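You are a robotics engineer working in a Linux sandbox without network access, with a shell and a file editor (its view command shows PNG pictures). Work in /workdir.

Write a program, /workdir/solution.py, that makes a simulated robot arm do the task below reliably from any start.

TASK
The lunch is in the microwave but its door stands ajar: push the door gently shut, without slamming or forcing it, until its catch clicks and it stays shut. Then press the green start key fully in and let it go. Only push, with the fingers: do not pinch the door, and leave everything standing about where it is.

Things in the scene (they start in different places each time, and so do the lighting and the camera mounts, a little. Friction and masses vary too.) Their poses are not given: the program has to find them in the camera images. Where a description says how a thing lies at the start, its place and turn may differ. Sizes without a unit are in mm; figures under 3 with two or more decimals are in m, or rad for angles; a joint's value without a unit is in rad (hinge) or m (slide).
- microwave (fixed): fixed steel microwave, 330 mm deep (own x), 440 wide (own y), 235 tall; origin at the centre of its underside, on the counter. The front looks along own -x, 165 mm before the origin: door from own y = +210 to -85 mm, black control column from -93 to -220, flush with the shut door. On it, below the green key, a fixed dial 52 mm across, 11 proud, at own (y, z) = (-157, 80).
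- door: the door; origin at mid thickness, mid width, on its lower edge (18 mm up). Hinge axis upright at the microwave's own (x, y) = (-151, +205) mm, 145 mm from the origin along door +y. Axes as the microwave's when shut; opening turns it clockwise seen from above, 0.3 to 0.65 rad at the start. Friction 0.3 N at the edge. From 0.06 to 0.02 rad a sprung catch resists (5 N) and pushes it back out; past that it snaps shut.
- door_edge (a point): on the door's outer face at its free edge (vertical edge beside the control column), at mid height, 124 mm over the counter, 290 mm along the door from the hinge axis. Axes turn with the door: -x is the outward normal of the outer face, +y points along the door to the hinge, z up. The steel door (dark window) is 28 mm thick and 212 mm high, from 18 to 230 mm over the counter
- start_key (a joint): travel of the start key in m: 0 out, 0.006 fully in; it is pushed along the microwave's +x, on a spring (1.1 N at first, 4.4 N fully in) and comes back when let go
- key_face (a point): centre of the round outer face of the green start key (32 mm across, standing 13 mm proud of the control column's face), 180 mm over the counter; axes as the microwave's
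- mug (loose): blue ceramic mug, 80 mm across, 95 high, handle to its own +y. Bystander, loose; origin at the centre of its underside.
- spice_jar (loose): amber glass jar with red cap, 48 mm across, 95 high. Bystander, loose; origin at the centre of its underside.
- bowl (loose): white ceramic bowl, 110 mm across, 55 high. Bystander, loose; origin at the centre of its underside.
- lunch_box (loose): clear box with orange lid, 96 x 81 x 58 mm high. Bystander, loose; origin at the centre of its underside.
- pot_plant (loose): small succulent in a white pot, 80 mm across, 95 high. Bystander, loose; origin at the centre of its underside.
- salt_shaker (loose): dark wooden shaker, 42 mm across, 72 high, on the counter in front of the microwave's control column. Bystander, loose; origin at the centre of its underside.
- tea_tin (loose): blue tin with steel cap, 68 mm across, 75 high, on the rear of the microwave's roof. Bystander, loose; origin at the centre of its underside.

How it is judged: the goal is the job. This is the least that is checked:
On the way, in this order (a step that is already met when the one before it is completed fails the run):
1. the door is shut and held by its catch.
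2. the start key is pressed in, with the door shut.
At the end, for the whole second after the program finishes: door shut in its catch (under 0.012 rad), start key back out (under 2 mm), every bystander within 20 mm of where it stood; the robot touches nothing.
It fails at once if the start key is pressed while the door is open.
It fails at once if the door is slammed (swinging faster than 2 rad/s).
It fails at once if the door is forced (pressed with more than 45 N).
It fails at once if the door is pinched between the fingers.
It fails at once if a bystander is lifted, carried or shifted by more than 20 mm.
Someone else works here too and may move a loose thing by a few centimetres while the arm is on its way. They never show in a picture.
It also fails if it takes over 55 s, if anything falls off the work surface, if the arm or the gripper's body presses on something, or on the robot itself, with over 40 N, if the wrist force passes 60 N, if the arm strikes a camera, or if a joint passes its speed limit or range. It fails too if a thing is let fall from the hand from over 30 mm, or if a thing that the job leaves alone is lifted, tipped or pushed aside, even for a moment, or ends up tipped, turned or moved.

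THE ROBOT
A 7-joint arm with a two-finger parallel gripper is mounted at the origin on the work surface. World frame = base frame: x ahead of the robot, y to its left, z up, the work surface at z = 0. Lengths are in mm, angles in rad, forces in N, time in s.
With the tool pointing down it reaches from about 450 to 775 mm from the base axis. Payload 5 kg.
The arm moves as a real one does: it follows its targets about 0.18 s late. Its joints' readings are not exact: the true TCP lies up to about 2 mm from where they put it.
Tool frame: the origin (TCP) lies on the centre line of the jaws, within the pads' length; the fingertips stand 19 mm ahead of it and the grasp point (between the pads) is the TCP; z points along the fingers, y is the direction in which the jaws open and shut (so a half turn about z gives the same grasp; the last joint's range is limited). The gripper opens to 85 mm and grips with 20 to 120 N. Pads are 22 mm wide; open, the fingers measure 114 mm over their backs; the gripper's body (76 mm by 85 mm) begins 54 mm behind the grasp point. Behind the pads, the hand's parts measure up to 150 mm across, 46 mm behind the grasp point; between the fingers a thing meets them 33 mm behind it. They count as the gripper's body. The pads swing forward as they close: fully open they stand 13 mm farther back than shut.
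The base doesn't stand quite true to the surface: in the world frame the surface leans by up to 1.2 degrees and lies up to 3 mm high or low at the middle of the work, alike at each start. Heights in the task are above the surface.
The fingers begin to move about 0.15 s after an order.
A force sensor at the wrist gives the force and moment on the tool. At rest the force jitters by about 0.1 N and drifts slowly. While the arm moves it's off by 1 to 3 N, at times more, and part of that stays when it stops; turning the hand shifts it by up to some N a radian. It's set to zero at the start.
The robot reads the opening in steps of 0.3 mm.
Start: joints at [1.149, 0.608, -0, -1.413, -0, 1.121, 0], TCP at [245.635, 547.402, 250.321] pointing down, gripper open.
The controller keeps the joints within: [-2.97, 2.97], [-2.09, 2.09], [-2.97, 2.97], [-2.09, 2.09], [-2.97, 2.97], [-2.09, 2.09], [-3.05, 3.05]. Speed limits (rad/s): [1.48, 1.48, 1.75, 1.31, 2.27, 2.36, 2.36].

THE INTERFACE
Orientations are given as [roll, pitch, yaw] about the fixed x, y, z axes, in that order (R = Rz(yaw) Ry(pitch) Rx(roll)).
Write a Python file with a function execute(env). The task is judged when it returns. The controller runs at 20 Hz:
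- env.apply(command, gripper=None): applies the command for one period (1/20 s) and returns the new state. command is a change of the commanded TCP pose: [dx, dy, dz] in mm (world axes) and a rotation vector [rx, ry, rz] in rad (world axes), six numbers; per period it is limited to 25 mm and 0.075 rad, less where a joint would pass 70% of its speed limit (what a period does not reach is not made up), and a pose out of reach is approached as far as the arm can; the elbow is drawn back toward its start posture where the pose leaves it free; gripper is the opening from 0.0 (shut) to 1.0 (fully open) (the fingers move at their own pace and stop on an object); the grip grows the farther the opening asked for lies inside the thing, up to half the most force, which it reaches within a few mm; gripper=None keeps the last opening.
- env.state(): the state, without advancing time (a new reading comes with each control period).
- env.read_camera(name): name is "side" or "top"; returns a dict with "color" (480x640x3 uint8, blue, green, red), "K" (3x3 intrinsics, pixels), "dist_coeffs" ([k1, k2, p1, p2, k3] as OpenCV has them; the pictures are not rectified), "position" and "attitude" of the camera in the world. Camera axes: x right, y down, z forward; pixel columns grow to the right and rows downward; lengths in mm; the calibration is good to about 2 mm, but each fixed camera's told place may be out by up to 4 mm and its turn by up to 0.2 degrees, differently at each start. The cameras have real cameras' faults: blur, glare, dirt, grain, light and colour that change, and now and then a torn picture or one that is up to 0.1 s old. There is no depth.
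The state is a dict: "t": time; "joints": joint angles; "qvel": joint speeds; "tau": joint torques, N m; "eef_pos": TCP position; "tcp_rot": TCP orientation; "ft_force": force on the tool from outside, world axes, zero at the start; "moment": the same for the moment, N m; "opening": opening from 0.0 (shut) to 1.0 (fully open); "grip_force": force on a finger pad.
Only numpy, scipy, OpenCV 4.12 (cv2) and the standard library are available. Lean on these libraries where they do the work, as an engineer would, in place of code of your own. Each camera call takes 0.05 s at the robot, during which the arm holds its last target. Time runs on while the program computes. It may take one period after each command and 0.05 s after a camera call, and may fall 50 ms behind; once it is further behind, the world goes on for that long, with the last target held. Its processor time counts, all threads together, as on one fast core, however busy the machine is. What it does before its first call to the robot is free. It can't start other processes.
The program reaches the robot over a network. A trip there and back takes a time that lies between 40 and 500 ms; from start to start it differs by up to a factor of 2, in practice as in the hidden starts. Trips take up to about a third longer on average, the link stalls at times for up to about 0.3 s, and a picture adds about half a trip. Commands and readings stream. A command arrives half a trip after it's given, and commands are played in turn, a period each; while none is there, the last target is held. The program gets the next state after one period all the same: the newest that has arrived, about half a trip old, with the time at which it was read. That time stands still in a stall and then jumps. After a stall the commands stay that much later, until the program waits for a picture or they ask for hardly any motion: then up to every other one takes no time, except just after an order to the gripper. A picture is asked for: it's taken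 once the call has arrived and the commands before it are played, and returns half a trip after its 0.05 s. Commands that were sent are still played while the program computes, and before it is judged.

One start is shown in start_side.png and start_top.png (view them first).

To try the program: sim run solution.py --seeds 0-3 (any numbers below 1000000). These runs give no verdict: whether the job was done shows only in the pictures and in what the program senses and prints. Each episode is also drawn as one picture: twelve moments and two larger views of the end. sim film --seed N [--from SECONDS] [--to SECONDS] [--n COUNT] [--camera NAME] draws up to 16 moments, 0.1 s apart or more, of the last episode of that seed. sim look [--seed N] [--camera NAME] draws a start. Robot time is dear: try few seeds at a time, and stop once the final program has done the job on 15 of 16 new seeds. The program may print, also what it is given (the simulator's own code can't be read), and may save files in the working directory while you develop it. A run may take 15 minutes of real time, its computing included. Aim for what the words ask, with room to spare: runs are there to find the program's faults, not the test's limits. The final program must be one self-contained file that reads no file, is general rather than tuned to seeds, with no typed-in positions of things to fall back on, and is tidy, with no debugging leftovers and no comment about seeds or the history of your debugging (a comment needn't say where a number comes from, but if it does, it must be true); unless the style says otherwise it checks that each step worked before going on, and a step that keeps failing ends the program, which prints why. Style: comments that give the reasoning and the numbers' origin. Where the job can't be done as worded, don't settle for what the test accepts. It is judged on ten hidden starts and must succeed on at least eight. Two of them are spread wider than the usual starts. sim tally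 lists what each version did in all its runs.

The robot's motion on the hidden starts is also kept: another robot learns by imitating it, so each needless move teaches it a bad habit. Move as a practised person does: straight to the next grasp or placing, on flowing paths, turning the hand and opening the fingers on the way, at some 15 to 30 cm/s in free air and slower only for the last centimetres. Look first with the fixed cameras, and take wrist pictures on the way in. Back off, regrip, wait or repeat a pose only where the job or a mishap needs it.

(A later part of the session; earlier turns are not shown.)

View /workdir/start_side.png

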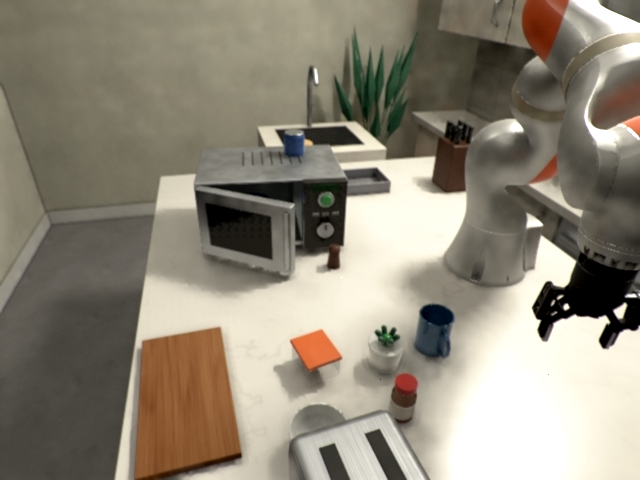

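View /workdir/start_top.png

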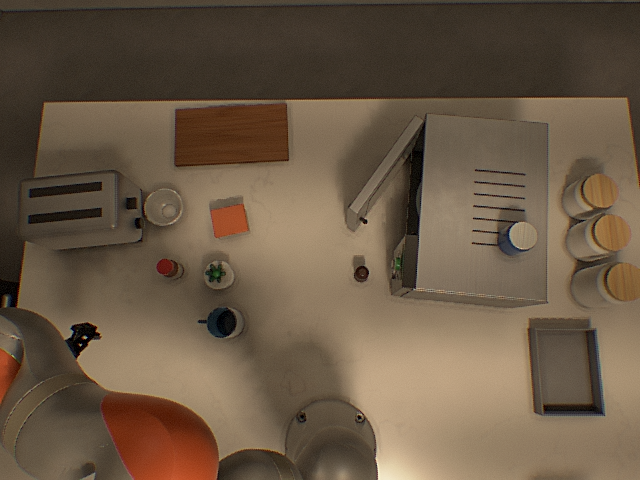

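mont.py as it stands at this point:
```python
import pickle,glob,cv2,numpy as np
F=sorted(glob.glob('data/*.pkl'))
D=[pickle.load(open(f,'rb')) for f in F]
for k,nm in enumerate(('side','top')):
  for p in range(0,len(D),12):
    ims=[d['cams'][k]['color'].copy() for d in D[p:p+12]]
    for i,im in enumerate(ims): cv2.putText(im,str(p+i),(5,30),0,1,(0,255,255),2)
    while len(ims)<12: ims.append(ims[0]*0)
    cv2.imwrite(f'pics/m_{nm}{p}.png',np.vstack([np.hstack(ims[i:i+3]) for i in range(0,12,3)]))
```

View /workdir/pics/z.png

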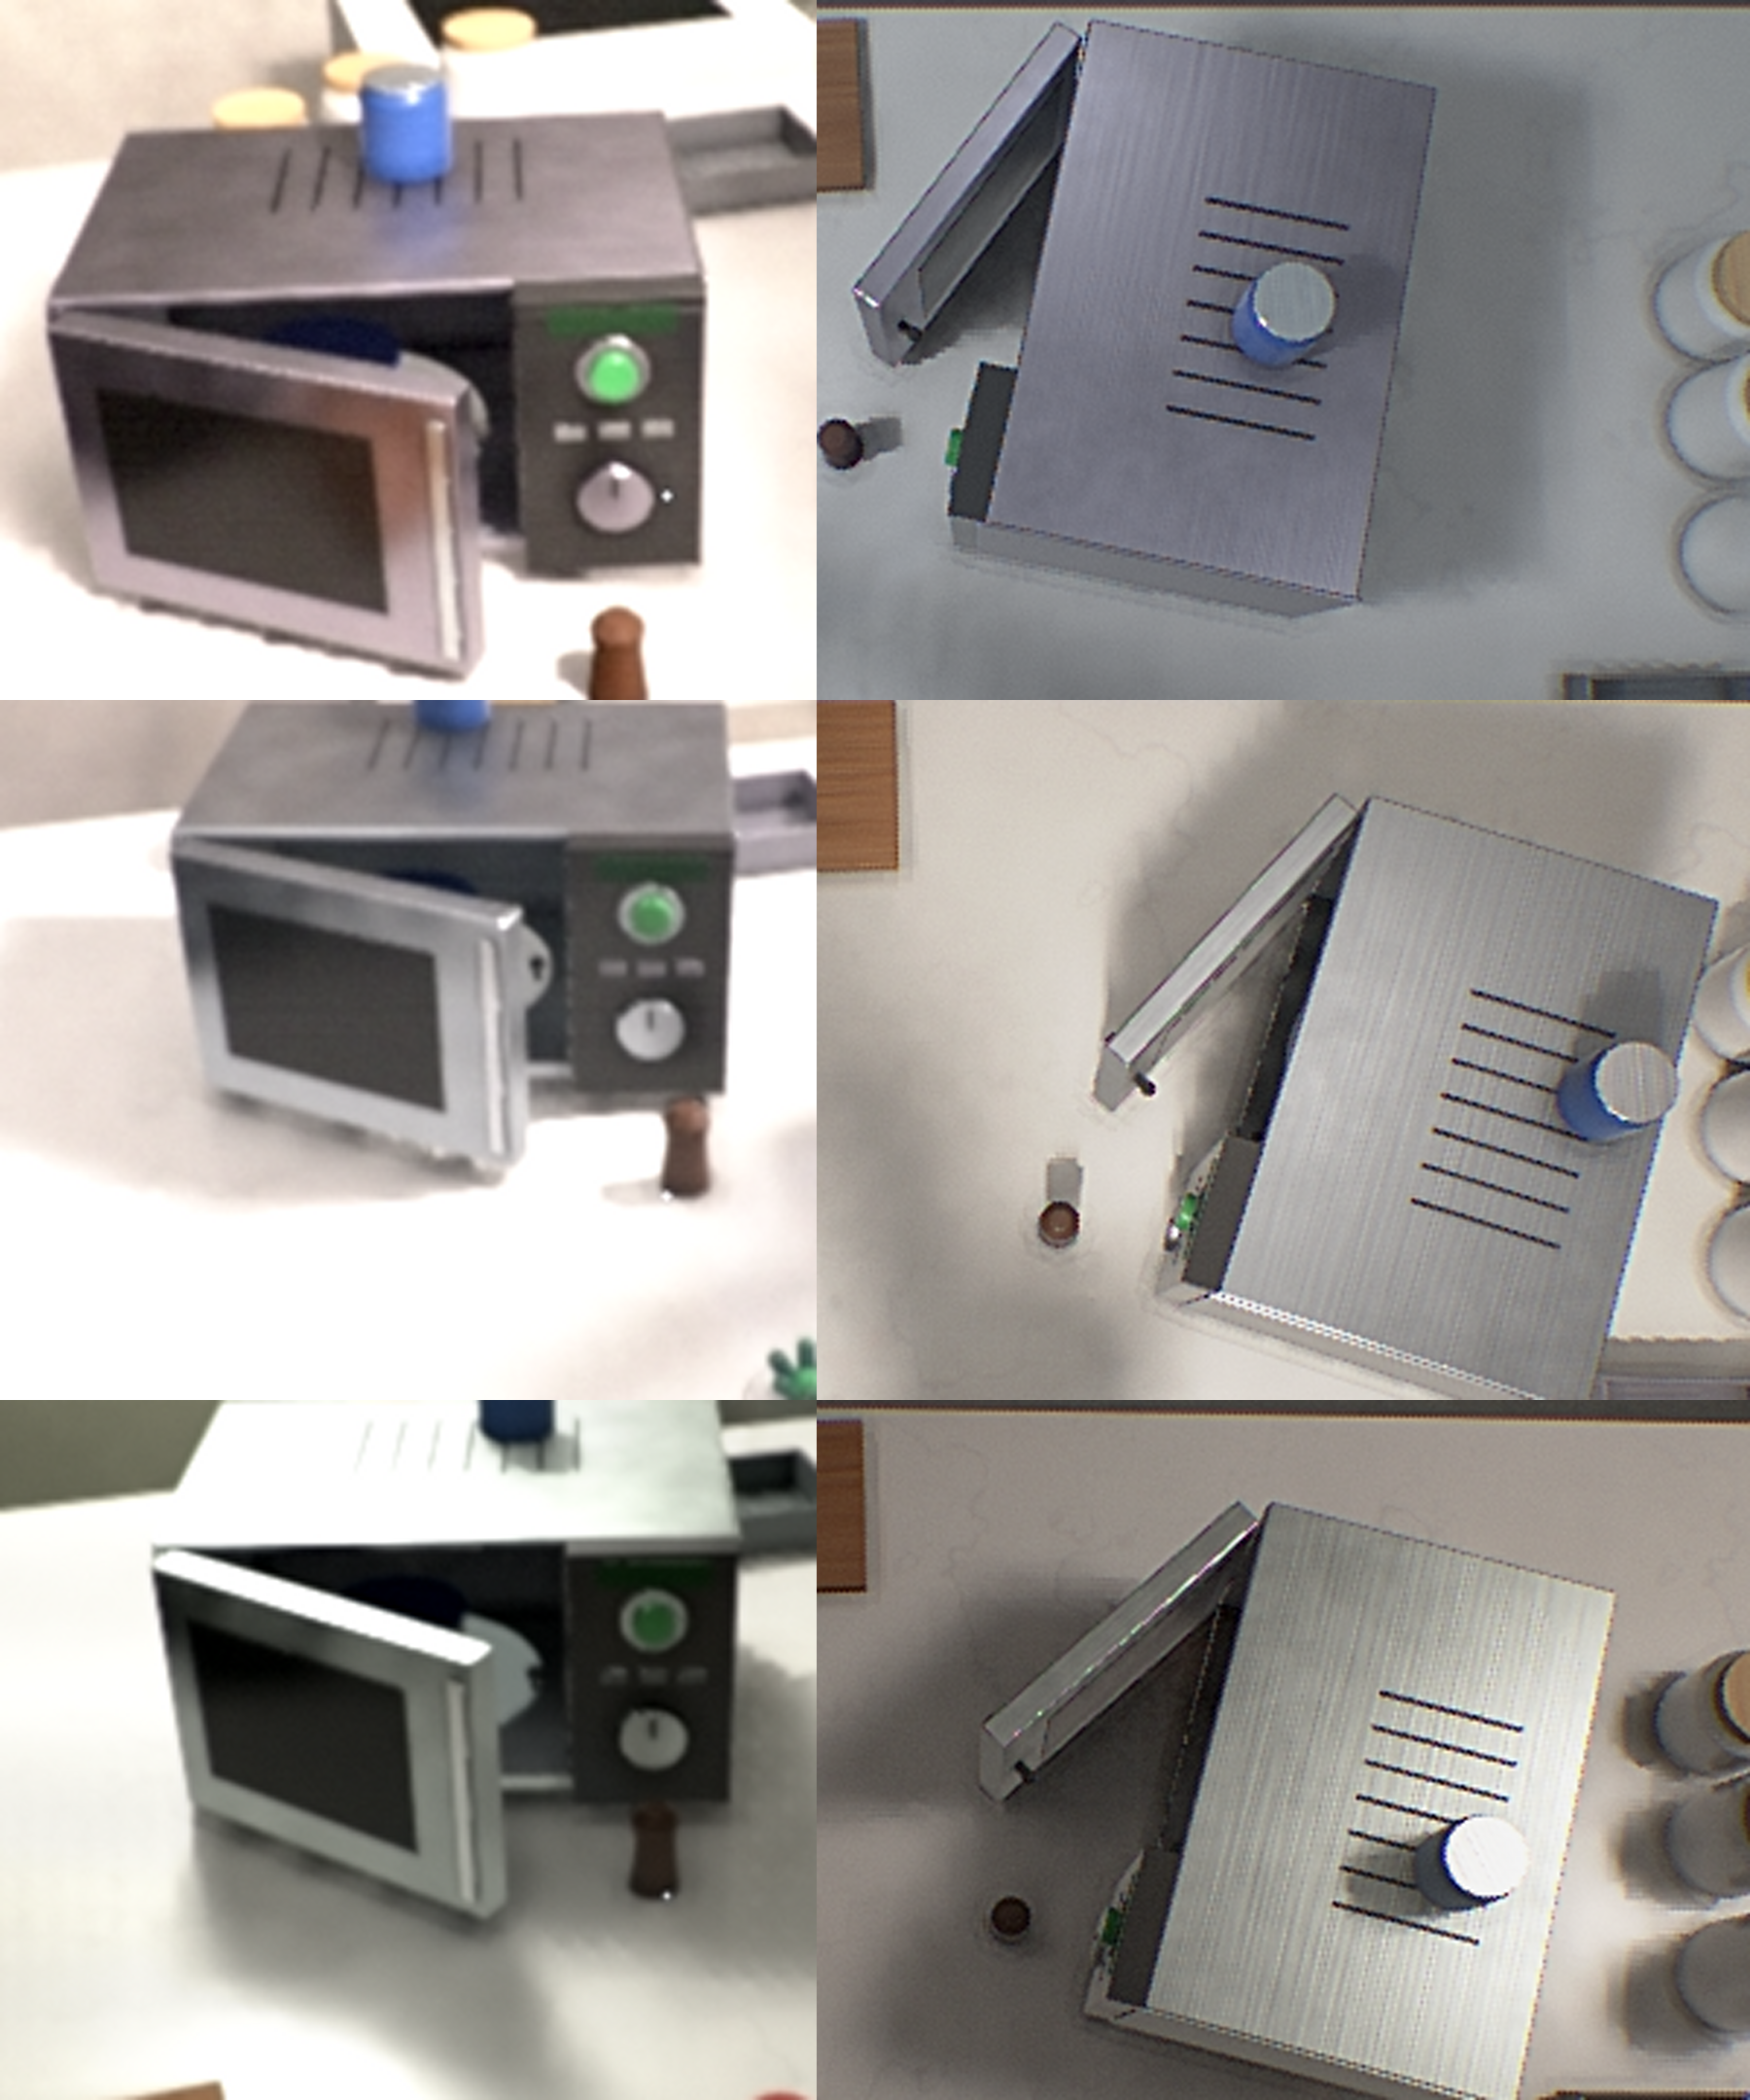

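```bash
cd /workdir; cat > percep.py <<'E'
import cv2
import numpy as np
from scipy.ndimage import map_coordinates
from scipy.optimize import least_squares
from scipy.spatial.transform import Rotation, Slerp

# ---- The microwave in its own frame (mm, rad), from the task's description ----
FRONT, BACK, HALF_WIDTH, ROOF = -165.0, 165.0, 220.0, 235.0
DOOR_THICK, DOOR_LOW, DOOR_TOP = 28.0, 18.0, 230.0
BODY_FRONT = FRONT + DOOR_THICK          # the roof ends where door and column begin
DOOR_HINGE_Y, DOOR_FREE_Y, COLUMN_Y = 210.0, -85.0, -93.0
HINGE = np.array([-151.0, 205.0, 0.0])
KEY_PROUD, KEY_TRAVEL, KEY_RADIUS = 13.0, 6.0, 16.0
KEY = np.array([FRONT - KEY_PROUD, -157.0, 180.0])   # straight above the dial


def turn_z(angle):
    return Rotation.from_rotvec([0.0, 0.0, angle]).as_matrix()


def unit(v):
    return v / np.linalg.norm(v, axis=-1, keepdims=True)


def swing(points, angle):
    """Where points of the shut door lie when it is open by angle (clockwise from above)."""
    return (points - HINGE) @ turn_z(-angle).T + HINGE


class View:
    """One picture with its calibration."""

    def __init__(self, shot):
        self.color = shot["color"]
        self.K = np.asarray(shot["K"], float)
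        self.dist = np.asarray(shot["dist_coeffs"], float)
        self.position = np.asarray(shot["position"], float)
        self.R = Rotation.from_euler("xyz", shot["attitude"]).as_matrix()
        # The square root evens out contrast between dim and bright parts.
        grey = cv2.cvtColor(self.color, cv2.COLOR_BGR2GRAY).astype(np.float32)
        self.grey = cv2.GaussianBlur(np.sqrt(grey + 10.0), (0, 0), 0.8)

    def project(self, points):
        local = (points.reshape(-1, 3) - self.position) @ self.R
        x, y = local[:, 0] / local[:, 2], local[:, 1] / local[:, 2]
        k1, k2, p1, p2, k3 = self.dist
        r2 = x * x + y * y
        radial = 1 + r2 * (k1 + r2 * (k2 + r2 * k3))
        u = x * radial + 2 * p1 * x * y + p2 * (r2 + 2 * x * x)
        v = y * radial + 2 * p2 * x * y + p1 * (r2 + 2 * y * y)
        pixels = np.stack([u, v], -1) * self.K.diagonal()[:2] + self.K[:2, 2]
        return pixels.reshape(points.shape[:-1] + (2,))

    def sample(self, pixels):
        return map_coordinates(self.grey, [pixels[..., 1], pixels[..., 0]], order=1, mode="nearest")


def pieces(corners, length=75.0):
    """Cut a chain of straight edges into pieces (n, 2, 3), leaving out the corners themselves."""
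    out = []
    for a, b in zip(np.array(corners[:-1], float), np.array(corners[1:], float)):
        size = np.linalg.norm(b - a)
        cuts = a + np.outer(np.linspace(5.0, size - 5.0, max(1, round(size / length)) + 1), unit(b - a))
        out += list(zip(cuts[:-1], cuts[1:]))
    return out


W=HALF_WIDTH
ROOF_EDGES = pieces([(BODY_FRONT, -W, ROOF), (BACK, -W, ROOF), (BACK, W, ROOF), (BODY_FRONT, W, ROOF), (BODY_FRONT, -W, ROOF)])
COLUMN_TOP = pieces([(BODY_FRONT, COLUMN_Y, ROOF), (FRONT, COLUMN_Y, ROOF), (FRONT, -W, ROOF), (BODY_FRONT, -W, ROOF)])
COLUMN_FACE = pieces([(FRONT, -W, ROOF), (FRONT, -W, DOOR_LOW)])
DOOR_TOP_EDGES = pieces([(FRONT, DOOR_HINGE_Y, DOOR_TOP), (FRONT, DOOR_FREE_Y, DOOR_TOP), (BODY_FRONT, DOOR_FREE_Y, DOOR_TOP), (BODY_FRONT, DOOR_HINGE_Y, DOOR_TOP)])
DOOR_FACE = pieces([(FRONT, DOOR_FREE_Y, DOOR_LOW), (FRONT, DOOR_HINGE_Y, DOOR_LOW), (FRONT, DOOR_HINGE_Y, DOOR_TOP), (FRONT, DOOR_FREE_Y, DOOR_TOP)])
EDGES = {"top": (np.array(ROOF_EDGES + COLUMN_TOP), np.array(DOOR_TOP_EDGES)),
         "side": (np.array(ROOF_EDGES + COLUMN_FACE), np.array(DOOR_FACE))}


class Microwave:
    """Pose vector: x, y, z, roll, pitch, yaw, door angle."""

    def __init__(self, pose):
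        self.pose = np.array(pose, float)
        self.R = Rotation.from_euler("xyz", self.pose[3:6]).as_matrix()
        self.door = self.pose[6]

    def world(self, points):
        return points @ self.R.T + self.pose[:3]

    def edges(self, name):
        body, door = EDGES[name]
        return self.world(np.concatenate([body, swing(door, self.door)]))


def edge_profiles(view, edges, reach):
    """Contrast across each projected edge piece, at offsets of -reach..reach px."""
    ends = view.project(edges)
    along = ends[:, 1] - ends[:, 0]
    normal = unit(along[:, ::-1] * [1, -1])
    offsets = np.arange(-reach - 0.5, reach + 0.75, 0.5)
    points = ends[:, :1] + np.linspace(0, 1, 12)[:, None] * along[:, None]
    grey = view.sample(points[:, None] + offsets[:, None, None] * normal[:, None, None]).mean(2)
    return ends.mean(1), normal, offsets[1:-1], np.abs(grey[:, 2:] - grey[:, :-2])


def edge_support(views, oven, reach):
    return np.mean(np.concatenate([np.tanh(edge_profiles(v, oven.edges(n), reach)[3].max(1) / 0.4) for n, v in views.items()]))


def roof_candidates(top, count=6):
    cell, half = 5.0, 160
    centre = top.position + top.R[:, 2] * (ROOF - top.position[2]) / top.R[2, 2]
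    axis = np.arange(-half, half + 1) * cell
    gx, gy = np.meshgrid(axis + centre[0], axis + centre[1])
    pixels = top.project(np.dstack([gx, gy, np.full_like(gx, ROOF)])).astype(np.float32)
    plan = cv2.remap(top.grey, pixels, None, cv2.INTER_LINEAR, borderMode=cv2.BORDER_REPLICATE)
    hx, hy = round((BACK - BODY_FRONT) / 2 / cell), round(HALF_WIDTH / cell)
    found = []
    for yaw in np.radians(np.arange(0, 180, 2.0)):
        M = cv2.getRotationMatrix2D((half, half), np.degrees(yaw), 1.0)
        turned = cv2.warpAffine(plan, M, plan.shape, borderMode=cv2.BORDER_REPLICATE)
        sides = []
        for dx, dy, run, full, shift in ((1, 0, (1, 9), (1, 2 * hy + 1), hx), (0, 1, (9, 1), (2 * hx + 1, 1), hy)):
            g = np.abs(cv2.blur(cv2.Sobel(turned, cv2.CV_32F, dx, dy, scale=1 / 8), run))
            g = cv2.blur(g / (g + 0.15), full)
            sides += [np.roll(g, shift, dx), np.roll(g, -shift, dx)]
        _, best, _, at = cv2.minMaxLoc(sides[0] * sides[1] * sides[2] * sides[3])
        own = [(at[0] - half) * cell - 0.0, (at[1] - half) * cell, 0.0]
        found.append((best, yaw, centre + turn_z(yaw) @ own))
    found.sort(key=lambda f: -f[0])
    return found[:count]


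def green_key(side, oven, reach):
    """Centre of the green blob nearest to where the key should be, or None."""
    guess = side.project(oven.world(KEY))
    radius = KEY_RADIUS * side.K[0, 0] / np.linalg.norm(oven.world(KEY) - side.position)
    b, g, r = cv2.split(cv2.GaussianBlur(side.color.astype(np.float32), (0, 0), 1.0))
    green = g - (r + b) / 2
    near = cv2.circle(np.zeros(green.shape, np.uint8), tuple(int(c) for c in guess.round()), reach, 1, -1)
    size=int(radius*1.4)|1
    _, peak, _, at = cv2.minMaxLoc(cv2.blur(green, (size,size)), near)
    floor = np.median(green[cv2.dilate(near, np.ones((15,15),np.uint8)) > 0])
    if peak - floor < 6:
        return None
    _, labels, stats, centres = cv2.connectedComponentsWithStats((green > (peak + floor) / 2).astype(np.uint8))
    label = labels[at[1], at[0]]
    if label == 0 or not 0.4 < stats[label, cv2.CC_STAT_AREA] / (np.pi * radius ** 2) < 1.8:
        return None
    return centres[label]


def refine(views, oven, key):
    shift=np.zeros(4)
    for reach in (5, 3, 2):
        marks = {}
        for i,(name, view) in enumerate(views.items()):
            middle, normal, offsets, contrast = edge_profiles(view, oven.edges(name), reach)
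            best = (contrast * np.exp(-0.5 * (offsets / reach) ** 2)).argmax(1)
            marks[name] = (middle + offsets[best, None] * normal, normal, np.tanh(contrast.max(1) / 0.4))

        def misfit(pose):
            trial = Microwave(pose)
            out = [pose[2:5] / [6.0, 0.012, 0.012]]
            for name, (mark, normal, weight) in marks.items():
                out.append(weight * ((views[name].project(trial.edges(name)).mean(1) - mark) * normal).sum(1))
            if key is not None:
                out.append(3.0 * (views["side"].project(trial.world(KEY+[2,0,0])) - key))
            return np.concatenate(out)

        oven = Microwave(least_squares(misfit, oven.pose, loss="soft_l1", x_scale=[1, 1, 1, .004, .004, .004, .004], max_nfev=6).x)
    return oven


def locate(views):
    trials = []
    for _, yaw, centre in roof_candidates(views["top"]):
        if turn_z(yaw)[:, 0] @ (views["side"].position - centre) > 0:
            yaw -= np.pi
        origin = centre - turn_z(yaw) @ [(BACK + BODY_FRONT) / 2, 0, ROOF]
        trials.append([*origin, 0, 0, yaw, 0.5])
    pose = max(trials, key=lambda p: edge_support(views, Microwave(p), 3))
    oven = max((Microwave(pose[:6] + [a]) for a in np.arange(0, 1.0, 0.02)), key=lambda o: edge_support(views, o, 2))
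    key = green_key(views["side"], oven, 10)
    oven = refine(views, oven, key)
    return oven, key
E
cat > tp.py <<'E'
import pickle,glob,time,sys
from percep import *
cv2.setNumThreads(1)
np.set_printoptions(precision=3,suppress=True,linewidth=200)
D=[pickle.load(open(f,'rb')) for f in sorted(glob.glob('data/*.pkl'))]
ims=[];R=[];Fr=[];Dr=[]
for i,d in enumerate(D):
  for k in (0,2):
    t=time.process_time()
    V={'side':View(d['cams'][k]),'top':View(d['cams'][k+1])}
    o,key=locate(V)
    print(i,o.pose,o.world(KEY),None if key is None else key-V['side'].project(o.world(KEY)),'%.2f %.2fs'%(edge_support(V,o,1),time.process_time()-t))
  row=[]
  for n,v in V.items():
    c=v.project(o.world(np.array([-80,0,150.]))).astype(int); x0=c[0]-130;y0=max(c[1]-120,0)
    im=cv2.resize(v.color[y0:y0+240,x0:x0+250],None,fx=2,fy=2)
    for a,b in (v.project(o.edges(n))-[x0,y0]+.25)*2: cv2.line(im,tuple((a*16).astype(int)),tuple((b*16).astype(int)),(0,0,255),1,16,4)
    row.append(im)
  ims.append(np.hstack(row))
  def rect(v,P): return cv2.remap(v.color,v.project(o.world(P)).astype(np.float32),None,1).astype(float)
  a,b=np.meshgrid(np.arange(250,-250,-.5),np.arange(200,-200,-.5)); R.append(rect(V['top'],np.dstack([b,a,a*0+235])))
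  a,b=np.meshgrid(np.arange(250,-250,-.5),np.arange(250,-10,-.5)); P=np.dstack([a*0-165,a,b]); Fr.append(rect(V['side'],P)); Dr.append(rect(V['side'],swing(P,o.door)))
cv2.imwrite('pics/fit.png',np.vstack([np.hstack(ims[i:i+2]) for i in range(0,8,2)]))
cv2.imwrite('pics/mean.png',np.vstack([np.mean(x,0) for x in (R,Fr,Dr)]).astype(np.uint8))
E
OMP_NUM_THREADS=1 python3 tp.py
```

View /workdir/pics/fit.png

View /workdir/pics/mean.png

```text
0 [ 602.902 -272.029   -5.911   -0.003    0.023   -1.524    0.514] [ 438.363 -105.745  178.506] [-0.814 -0.829] 0.90 0.20s
0 [ 602.937 -272.127   -5.782   -0.003    0.022   -1.523    0.513] [ 438.383 -105.779  178.562] [-0.804 -0.807] 0.90 0.18s
1 [ 580.788 -316.651  -10.176   -0.011    0.022   -1.89     0.507] [ 488.183 -102.894  175.471] [ 0.799 -0.781] 0.87 0.17s
1 [ 580.574 -316.759  -10.222   -0.012    0.021   -1.891    0.506] [ 488.309 -102.783  175.343] [ 0.832 -0.844] 0.87 0.17s
2 [ 599.026 -245.492  -10.904   -0.001    0.014   -1.86     0.548] [498.636 -32.705 171.788] [ 0.203 -0.861] 0.90 0.17s
2 [ 599.042 -245.199  -10.951   -0.001    0.015   -1.86     0.546] [498.793 -32.382 171.785] [ 0.266 -0.887] 0.90 0.17s
3 [ 630.094 -305.588  -12.251   -0.005    0.017   -1.872    0.63 ] [533.007 -92.246 171.576] [-0.716 -0.728] 0.88 0.17s
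3 [ 629.881 -305.104  -12.089   -0.006    0.018   -1.872    0.63 ] [532.798 -91.924 171.928] [-0.434 -0.843] 0.88 0.17s
4 [ 618.746 -168.38    -7.946   -0.003    0.019   -1.786    0.431] [503.141  35.479 175.929] [ 0.012 -1.369] 0.92 0.20s
4 [ 618.581 -168.345   -7.956   -0.004    0.019   -1.786    0.432] [503.095  35.506 176.003] [ 0.034 -1.314] 0.92 0.17s
5 [ 561.973 -238.025   -4.381   -0.007    0.009   -1.665    0.538] [423.462 -47.779 178.251] [ 0.306 -0.628] 0.93 0.18s
5 [ 562.067 -237.937   -4.339   -0.007    0.009   -1.665    0.537] [423.564 -47.701 178.308] [ 0.28  -0.646] 0.93 0.17s
6 [ 547.225 -222.102   -6.01    -0.002    0.012   -1.748    0.499] [424.183 -21.463 176.575] [-0.052 -1.141] 0.88 0.18s
6 [ 547.227 -222.259   -6.448   -0.002    0.013   -1.749    0.492] [424.216 -21.568 176.102] [-0.047 -1.265] 0.88 0.18s
7 [ 576.163 -317.57    -9.251   -0.006    0.012   -1.81     0.384] [ 466.267 -109.816  173.764] [-0.263 -1.641] 0.90 0.18s
7 [ 575.978 -317.535   -9.193   -0.007    0.012   -1.81     0.385] [ 466.305 -109.754  173.923] [-0.255 -1.604] 0.90 0.19s
8 [ 582.01  -222.016   -1.877   -0.007    0.011   -1.591    0.458] [429.783 -42.98  181.169] [-0.281 -0.753] 0.93 0.18s
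8 [ 581.921 -222.046   -1.93    -0.007    0.012   -1.591    0.458] [429.837 -43.031 181.255] [-0.305 -0.757] 0.93 0.18s
9 [ 642.632 -277.674  -13.297   -0.005    0.015   -1.586    0.386] [ 489.152 -100.059  170.088] [ 0.629 -0.72 ] 0.91 0.19s
9 [ 642.634 -277.845  -13.216   -0.005    0.014   -1.585    0.386] [ 488.993 -100.215  170.019] [ 0.533 -0.802] 0.91 0.17s
10 [ 575.639 -175.597   -6.235   -0.008    0.015   -1.893    0.444] [483.593  39.893 177.68 ] [-0.888 -1.732] 0.83 0.18s
10 [ 575.143 -176.329   -5.424   -0.009    0.01    -1.893    0.443] [483.476  39.886 177.827] [-0.907 -1.771] 0.83 0.20s
11 [ 629.997 -316.852  -10.57    -0.005    0.015   -1.837    0.368] [ 525.672 -106.63   172.886] [ 0.528 -0.476] 0.92 0.19s
11 [ 629.827 -316.739  -10.541   -0.006    0.015   -1.837    0.368] [ 525.56  -106.651  173.101] [ 0.488 -0.526] 0.92 0.18s
12 [ 549.131 -306.276   -3.382   -0.01     0.001   -1.833    0.558] [445.21  -94.356 178.342] [-0.219 -1.086] 0.88 0.18s
12 [ 549.19  -305.398   -4.227   -0.011    0.004   -1.833    0.558] [445.455 -94.007 178.217] [-0.145 -1.274] 0.89 0.18s
13 [ 603.839 -287.88    -5.135   -0.011    0.018   -1.79     0.332] [490.422 -83.7   179.744] [ 0.491 -0.947] 0.89 0.18s
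13 [ 603.664 -287.868   -5.063   -0.011    0.018   -1.791    0.331] [490.499 -83.5   179.763] [ 0.499 -0.977] 0.89 0.18s
14 [ 557.716 -360.797   -6.814   -0.001    0.008   -1.563    0.428] [ 399.633 -185.404  174.79 ] [-0.941 -1.442] 0.82 0.18s
14 [ 557.546 -360.86    -7.039   -0.002    0.008   -1.562    0.429] [ 399.405 -185.67   174.71 ] [-0.957 -1.475] 0.82 0.19s
15 [ 597.128 -140.04    -2.149   -0.013    0.007   -1.884    0.365] [504.472  75.741 181.116] [ 0.139 -0.935] 0.91 0.19s
15 [ 597.089 -140.034   -2.078   -0.014    0.007   -1.885    0.366] [504.855  75.747 181.401] [ 0.217 -0.848] 0.90 0.16s
16 [ 588.27  -387.703   -7.053    0.006    0.005   -1.767    0.337] [ 467.778 -183.093  172.806] [-1.013 -1.61 ] 0.95 0.20s
16 [ 588.167 -387.191   -7.243    0.005    0.007   -1.767    0.337] [ 467.871 -183.084  173.319] [-0.986 -1.61 ] 0.95 0.17s
17 [ 516.164 -346.585   -5.958   -0.004    0.015   -1.756    0.487] [ 394.833 -145.502  177.284] [-0.744 -1.774] 0.89 0.18s
17 [ 516.173 -346.177   -6.148   -0.004    0.017   -1.758    0.486] [ 395.075 -145.195  177.358] [-0.727 -1.862] 0.89 0.18s
18 [ 533.642 -355.748  -10.946   -0.017    0.012   -1.865    0.425] [ 437.216 -142.804  173.688] [ 0.654 -0.876] 0.93 0.18s
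18 [ 533.679 -355.607  -10.813   -0.017    0.012   -1.865    0.425] [ 437.221 -142.692  173.838] [ 0.656 -0.893] 0.93 0.18s
19 [ 592.494 -224.354   -1.579   -0.004    0.008   -1.879    0.524] [497.132  -8.689 180.431] [-0.334 -1.145] 0.93 0.18s
19 [ 592.42  -224.17    -1.626   -0.005    0.009   -1.879    0.525] [497.061  -8.73  180.654] [-0.28  -1.107] 0.93 0.17s
```

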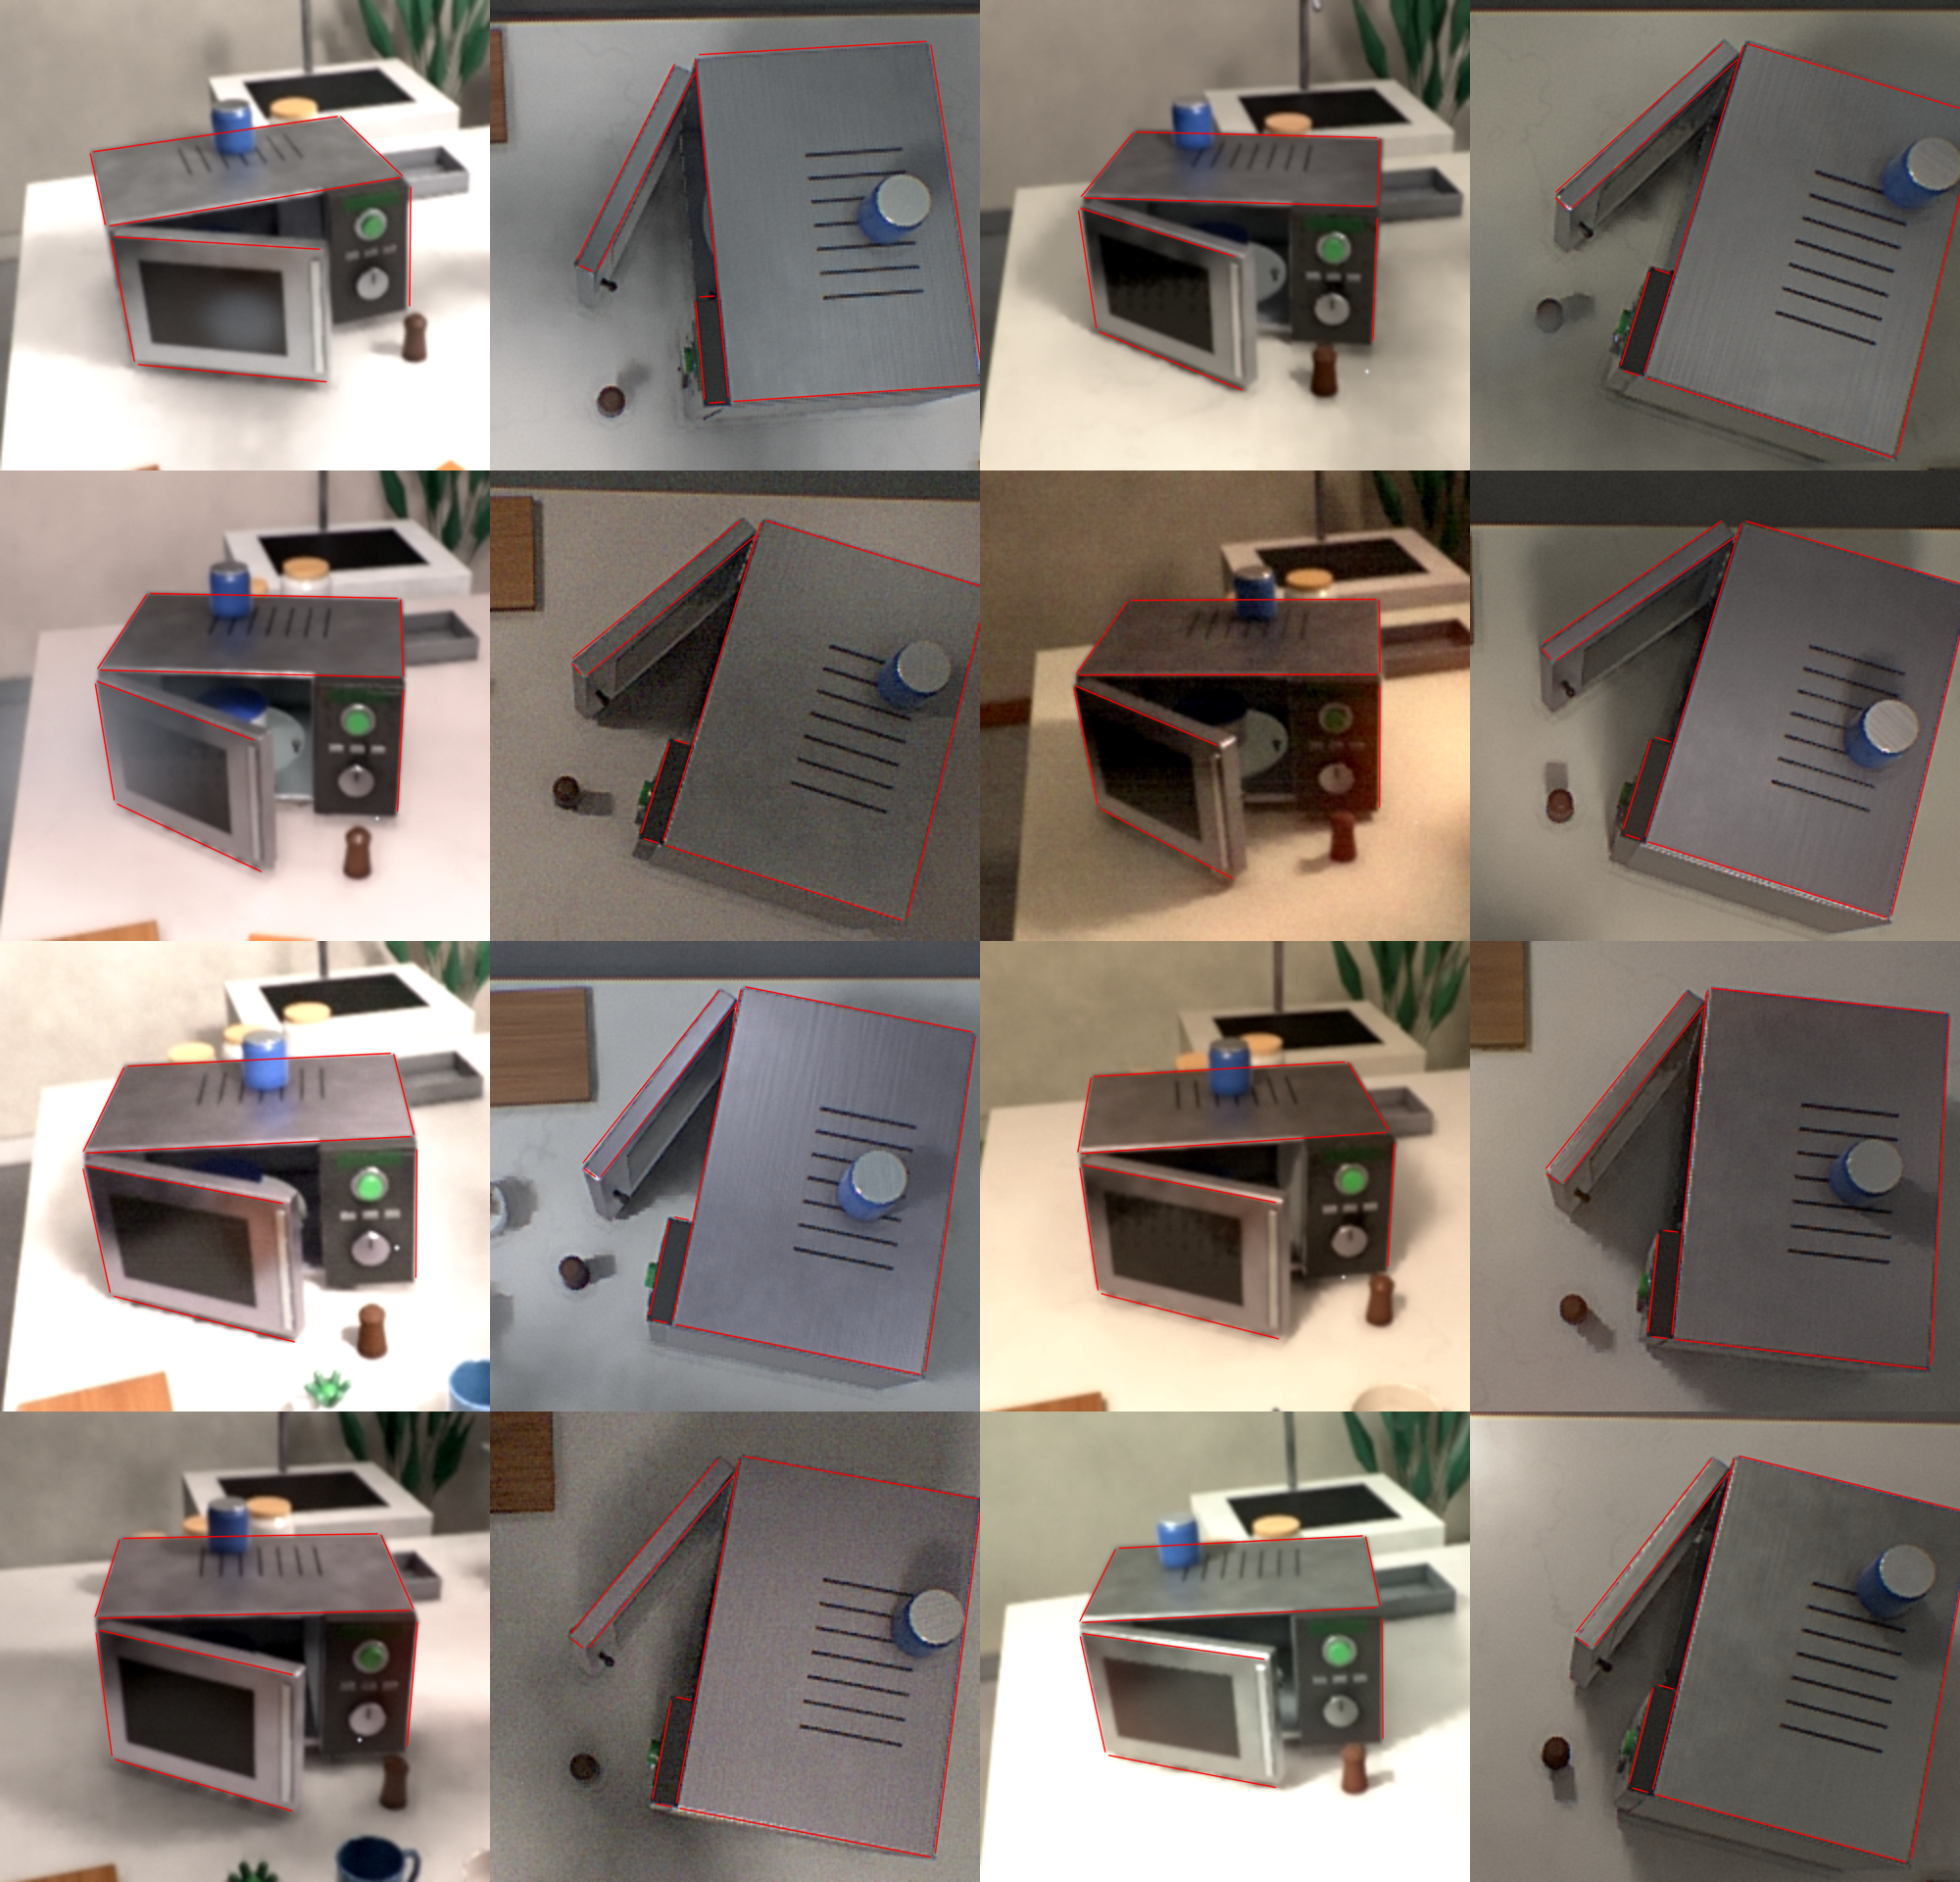

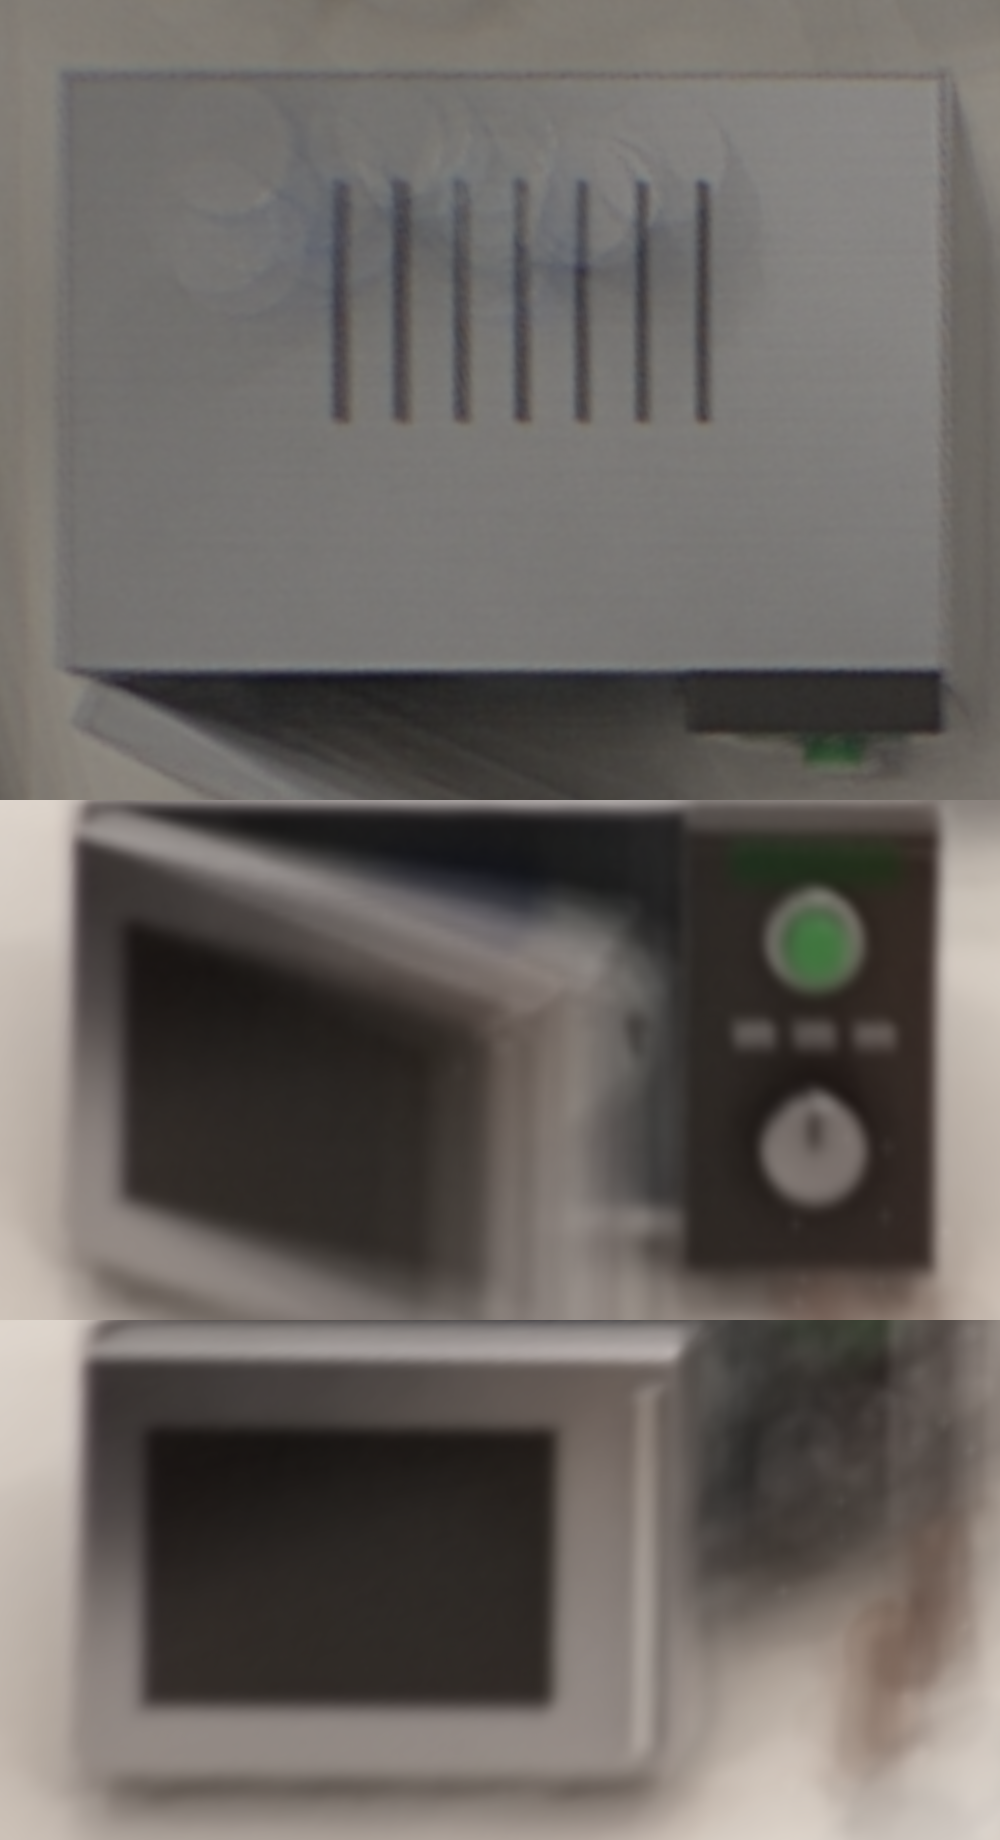

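```bash
cd /workdir; cat > reach.py <<'E'
import pickle,glob
from percep import *
np.set_printoptions(precision=0,suppress=True,linewidth=200)
D=[pickle.load(open(f,'rb')) for f in sorted(glob.glob('data/*.pkl'))]
p=np.radians(35)
for d in D:
    o,_=locate({'side':View(d['cams'][0]),'top':View(d['cams'][1])})
    def wd(P,l):
        z=o.R@turn_z(-l)@[np.cos(p),0,-np.sin(p)]
        return np.linalg.norm(o.world(P)-300*z-[0,0,360])
    L=np.radians([0,10,20,30]); P=swing(np.array([-205,-45,180.]),o.door)
    print('%.2f %.2f'%(o.pose[5],o.door),np.array([wd(KEY,l) for l in L]),np.array([wd(P,l) for l in L]),o.world(P))
E
python3 reach.py
```

```text
-1.52 0.51 [448. 489. 527. 562.] [657. 695. 730. 761.] [602.  45. 181.]
-1.89 0.51 [580. 615. 647. 675.] [799. 833. 863. 888.] [694. -22. 177.]
-1.86 0.55 [603. 635. 665. 690.] [833. 866. 894. 917.] [711.  60. 174.]
-1.87 0.63 [622. 657. 689. 717.] [871. 905. 935. 961.] [765.   7. 173.]
-1.79 0.43 [619. 650. 678. 702.] [821. 852. 879. 902.] [684. 126. 178.]
-1.66 0.54 [488. 524. 557. 587.] [714. 749. 779. 806.] [611.  83. 178.]
-1.75 0.50 [516. 550. 579. 605.] [734. 767. 796. 820.] [615.  87. 178.]
-1.81 0.38 [540. 577. 610. 640.] [728. 764. 795. 823.] [640. -32. 174.]
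-1.59 0.46 [480. 517. 551. 582.] [685. 720. 752. 780.] [594.  86. 182.]
-1.59 0.39 [514. 554. 591. 626.] [696. 734. 769. 800.] [642.  15. 171.]
-1.89 0.44 [623. 652. 677. 697.] [828. 857. 882. 902.] [676. 112. 178.]
-1.84 0.37 [604. 641. 674. 703.] [789. 824. 856. 884.] [698. -36. 174.]
-1.83 0.56 [530. 565. 597. 626.] [762. 796. 826. 851.] [657.   5. 177.]
-1.79 0.33 [566. 602. 635. 664.] [742. 778. 809. 837.] [653. -12. 180.]
-1.56 0.43 [403. 444. 484. 522.] [585. 624. 661. 695.] [556. -58. 176.]
-1.88 0.36 [658. 686. 710. 729.] [842. 871. 895. 915.] [680. 137. 180.]
-1.77 0.34 [518. 558. 595. 629.] [690. 728. 763. 795.] [ 630. -107.  174.]
-1.76 0.49 [450. 488. 524. 556.] [660. 696. 729. 757.] [584. -41. 179.]
-1.86 0.43 [519. 555. 589. 619.] [716. 751. 783. 811.] [623. -68. 173.]
-1.88 0.52 [614. 646. 673. 697.] [840. 871. 898. 920.] [706.  77. 181.]
```

```bash
cd /workdir; python3 - <<'E'
s=open('percep.py').read()
s=s.replace('BODY_FRONT = FRONT + DOOR_THICK          # the roof ends where door and column begin','BODY_FRONT = -135.0\nDOOR_BACK=FRONT+DOOR_THICK')
s=s.replace('(BODY_FRONT, DOOR_FREE_Y, DOOR_TOP), (BODY_FRONT, DOOR_HINGE_Y, DOOR_TOP)','(DOOR_BACK, DOOR_FREE_Y, DOOR_TOP), (DOOR_BACK, DOOR_HINGE_Y, DOOR_TOP)')
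s=s.replace('EDGES = {"top"','WINDOW=pieces([(FRONT,177.5,195),(FRONT,-27,195),(FRONT,-27,57),(FRONT,177.5,57),(FRONT,177.5,195)])\nEDGES = {"top"').replace('np.array(DOOR_FACE)','np.array(DOOR_FACE+WINDOW)').replace('KEY+[2,0,0]','KEY+[5,0,0]')
open('percep.py','w').write(s)
E
OMP_NUM_THREADS=1 python3 tp.py | awk 'NR%2'
cat > motion.py <<'E'

PERIOD=0.05
TIP = np.array([11.0, 0.0, 19.0])
SHOULDER=np.array([0,0,360.]); UPPER,FORE,HAND=420.,400.,280.
PUSH=np.array([FRONT,-45.,205.])

def bezier(*control, n=60):
    t = np.linspace(0, 1, n)[:, None]
    a, b, c, d = control
    return (1-t)**3*a + 3*(1-t)**2*t*b + 3*(1-t)*t*t*c + t**3*d

def wrist_reach(tips, R):
    return np.linalg.norm(tips - R @ (TIP + [0,0,HAND]) - SHOULDER, axis=-1)

def hand_attitude(oven, tips):
    inward, up = oven.R[:,0], oven.R[:,2]
    radial = unit(oven.world(PUSH)*[1,1,0])
    best=None
    for lean in sorted(np.arange(-0.9,0.9,0.02),key=abs):
        z = unit(unit(inward-up) + lean*radial)
        y = unit(np.cross(inward, z))
        R = np.column_stack([np.cross(y,z),y,z])
        d = wrist_reach(tips,R)
        over = max(460-d.min(), d.max()-755, 0)
        if best is None or over<best[0]: best=(over,R,lean)
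    return best

class Arm:
    def __init__(self, env):
        self.env=env; self.state=env.state()
        self.R=Rotation.from_euler('xyz',self.state['tcp_rot']).as_matrix()
        self.tcp=np.array(self.state['eef_pos'],float)
        self.log=[]
    @property
    def target(self): return self.tcp+self.R@TIP
    @property
    def tip(self): return self.state['eef_pos']+Rotation.from_euler('xyz',self.state['tcp_rot']).apply(TIP)
    def step(self, tip, R=None):
        R=self.R if R is None else R
        tcp=tip-R@TIP
        self.state=self.env.apply(np.r_[tcp-self.tcp,Rotation.from_matrix(R@self.R.T).as_rotvec()],gripper=0.0)
        self.tcp,self.R=tcp,R
        self.log.append(np.r_[self.state['t'],tip,self.tip,self.state['ft_force'],self.state['joints'],self.state['opening']])
    def follow(self, path, cap, R=None, share=1.0):
        s=np.r_[0,np.cumsum(np.linalg.norm(np.diff(path,axis=0),axis=1))]
        v=np.array(cap,float); v[0]=0
        for i in range(1,len(s)): v[i]=min(v[i],np.sqrt(v[i-1]**2+2*400*(s[i]-s[i-1])))
        for i in range(len(s)-2,-1,-1): v[i]=min(v[i],np.sqrt(v[i+1]**2+2*300*(s[i+1]-s[i])))
        t=np.r_[0,np.cumsum(2*np.diff(s)/(v[1:]+v[:-1]))]
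        n=int(np.ceil(t[-1]/PERIOD)); T=np.linspace(0,t[-1],n+1)[1:]
        from scipy.interpolate import CubicHermiteSpline
        S=CubicHermiteSpline(t,s,v)(T)
        sl=Slerp([0,1],Rotation.from_matrix([self.R,self.R if R is None else R]))
        for a in S:
            u=min(1,a/s[-1]/share)
            self.step(np.array([np.interp(a,s,path[:,k]) for k in range(3)]),sl(u*u*(3-2*u)).as_matrix())

def execute(env):
    import pickle,time
    V={n:View(env.read_camera(n)) for n in ('top','side')}
    oven,key=locate(V)
    arm=Arm(env); n=oven.R[:,0]
    arc=oven.world(np.array([swing(PUSH,a) for a in np.linspace(oven.door+0.1,0.11,40)]))
    p0=arm.target
    way=bezier(p0,p0+(arc[0]-p0)*[.33,.33,0],arc[0]-100*unit(arc[-1]-arc[0]),arc[0])
    over,R,lean=hand_attitude(oven,np.vstack([way[40:],arc,oven.world(KEY)]))
    print(oven.pose,over,lean)
    cap=np.r_[np.full(59,250.),np.full(40,80.)];cap[-1]=10
    arm.follow(np.vstack([way[:-1],arc]),cap,R,0.65)
    def creep(lim,F,ref):
        f0=arm.state['ft_force']@n
        while (arm.target-ref)@n<lim and -(arm.state['ft_force']@n-f0)<F: arm.step(arm.target+n*0.4)
        for i in range(8): arm.step(arm.target)
    creep(6,12,oven.world(PUSH))
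    a=arm.target; b=oven.world(KEY-[12,0,0]); cap=np.full(60,120.);cap[-1]=8
    arm.follow(bezier(a,a-60*n,b-30*n,b),cap)
    creep(12,9,oven.world(KEY))
    a=arm.target; cap=np.full(20,120.);cap[-1]=0
    arm.follow(np.linspace(a,a-50*n,20),cap)
    for i in range(8): arm.step(arm.target)
    pickle.dump((oven.pose,np.array(arm.log)),open('/workdir/logs/%d.pkl'%(time.time()*1000),'wb'))
E
mkdir -p logs; cat percep.py motion.py > probe.py; sim run probe.py --seeds 0-1 --film
```

```text
0 [ 603.509 -272.429   -5.493    0.       0.017   -1.523    0.511] [ 438.267 -105.287  177.515] [-0.895 -1.198] 0.91 0.22s
1 [ 580.049 -315.864   -9.548   -0.011    0.02    -1.892    0.5  ] [ 487.928 -101.485  175.624] [ 0.54  -0.992] 0.88 0.20s
2 [ 599.612 -244.471  -10.558    0.001    0.012   -1.858    0.537] [498.707 -31.277 171.374] [ 0.097 -1.25 ] 0.88 0.19s
3 [ 630.464 -304.919  -12.223   -0.004    0.015   -1.874    0.624] [533.669 -90.991 171.076] [-0.606 -1.13 ] 0.88 0.21s
4 [ 619.024 -167.542   -7.494   -0.001    0.017   -1.786    0.421] [503.184  36.885 175.601] [-0.127 -1.753] 0.93 0.19s
5 [ 562.403 -237.506   -4.094   -0.004    0.007   -1.664    0.532] [423.256 -46.895 177.671] [ 0.148 -0.95 ] 0.94 0.19s
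6 [ 547.368 -221.838   -5.707   -0.001    0.009   -1.749    0.493] [424.398 -20.41  176.057] [-0.09  -1.503] 0.90 0.19s
7 [ 575.858 -317.066   -8.891   -0.007    0.011   -1.812    0.38 ] [ 466.541 -108.917  174.02 ] [-0.257 -1.721] 0.92 0.19s
8 [ 582.171 -221.986   -1.783   -0.005    0.007   -1.59     0.454] [429.498 -42.338 180.289] [-0.485 -1.087] 0.94 0.20s
9 [ 642.923 -277.073  -12.742   -0.002    0.012   -1.584    0.382] [488.565 -99.309 169.76 ] [ 0.369 -0.922] 0.92 0.20s
10 [ 576.749 -175.758   -5.912   -0.006    0.012   -1.894    0.44 ] [484.84   40.545 177.116] [-0.507 -2.122] 0.84 0.20s
11 [ 629.876 -317.068  -10.538   -0.005    0.01    -1.839    0.362] [ 526.025 -105.813  171.998] [ 0.585 -0.891] 0.91 0.21s
12 [ 549.965 -305.907   -4.034   -0.007    0.001   -1.834    0.558] [445.748 -93.671 177.151] [-0.105 -1.584] 0.90 0.19s
13 [ 603.828 -287.48    -4.65    -0.009    0.015   -1.791    0.326] [490.472 -82.644 179.539] [ 0.365 -1.166] 0.91 0.19s
14 [ 558.034 -360.214   -6.163    0.001    0.005   -1.563    0.42 ] [ 399.619 -184.257  174.605] [-1.058 -1.66 ] 0.85 0.19s
15 [ 597.971 -139.502   -2.135   -0.011    0.006   -1.884    0.36 ] [505.133  76.622 180.635] [ 0.303 -1.314] 0.92 0.19s
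16 [ 588.68  -387.175   -7.216    0.006    0.004   -1.77     0.333] [ 468.918 -182.05   172.544] [-0.754 -1.896] 0.95 0.18s
17 [ 516.84  -346.007   -5.168   -0.001    0.014   -1.756    0.481] [ 395.101 -144.575  177.419] [-0.76 -1.88] 0.90 0.18s
18 [ 533.383 -355.583  -10.795   -0.012    0.007   -1.868    0.423] [ 437.089 -141.367  172.432] [ 0.527 -1.436] 0.93 0.21s
19 [ 592.743 -223.845   -1.958   -0.003    0.007   -1.881    0.523] [497.766  -7.865 179.881] [-0.184 -1.507] 0.94 0.24s
seed 0: ran (14.31 s, 0.17 s of it while the program computed)
  peaks (forces smoothed over 0.04 s; joint_speed as a share of its limit): {'wrist_N': 38.08, 'joint_speed': 0.29}
  printed:
    [ 5.80079742e+02 -3.15850169e+02 -9.56859985e+00 -1.10159957e-02
      1.95484886e-02 -1.89172717e+00  4.99141742e-01] 0 0.10000000000000087
seed 1: ran (14.91 s, 0.17 s of it while the program computed)
  peaks (forces smoothed over 0.04 s; joint_speed as a share of its limit): {'wrist_N': 47.85, 'joint_speed': 0.28}
  printed:
    [ 6.03364129e+02 -2.72543040e+02 -5.46532141e+00 -1.53787579e-04
      1.69468718e-02 -1.52315865e+00  5.10995992e-01] 0 -0.0799999999999993
seed 0 drawn, picture: /workdir/pics/film_22_0.png
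seed 1 drawn, picture: /workdir/pics/film_22_1.png
2 run
```

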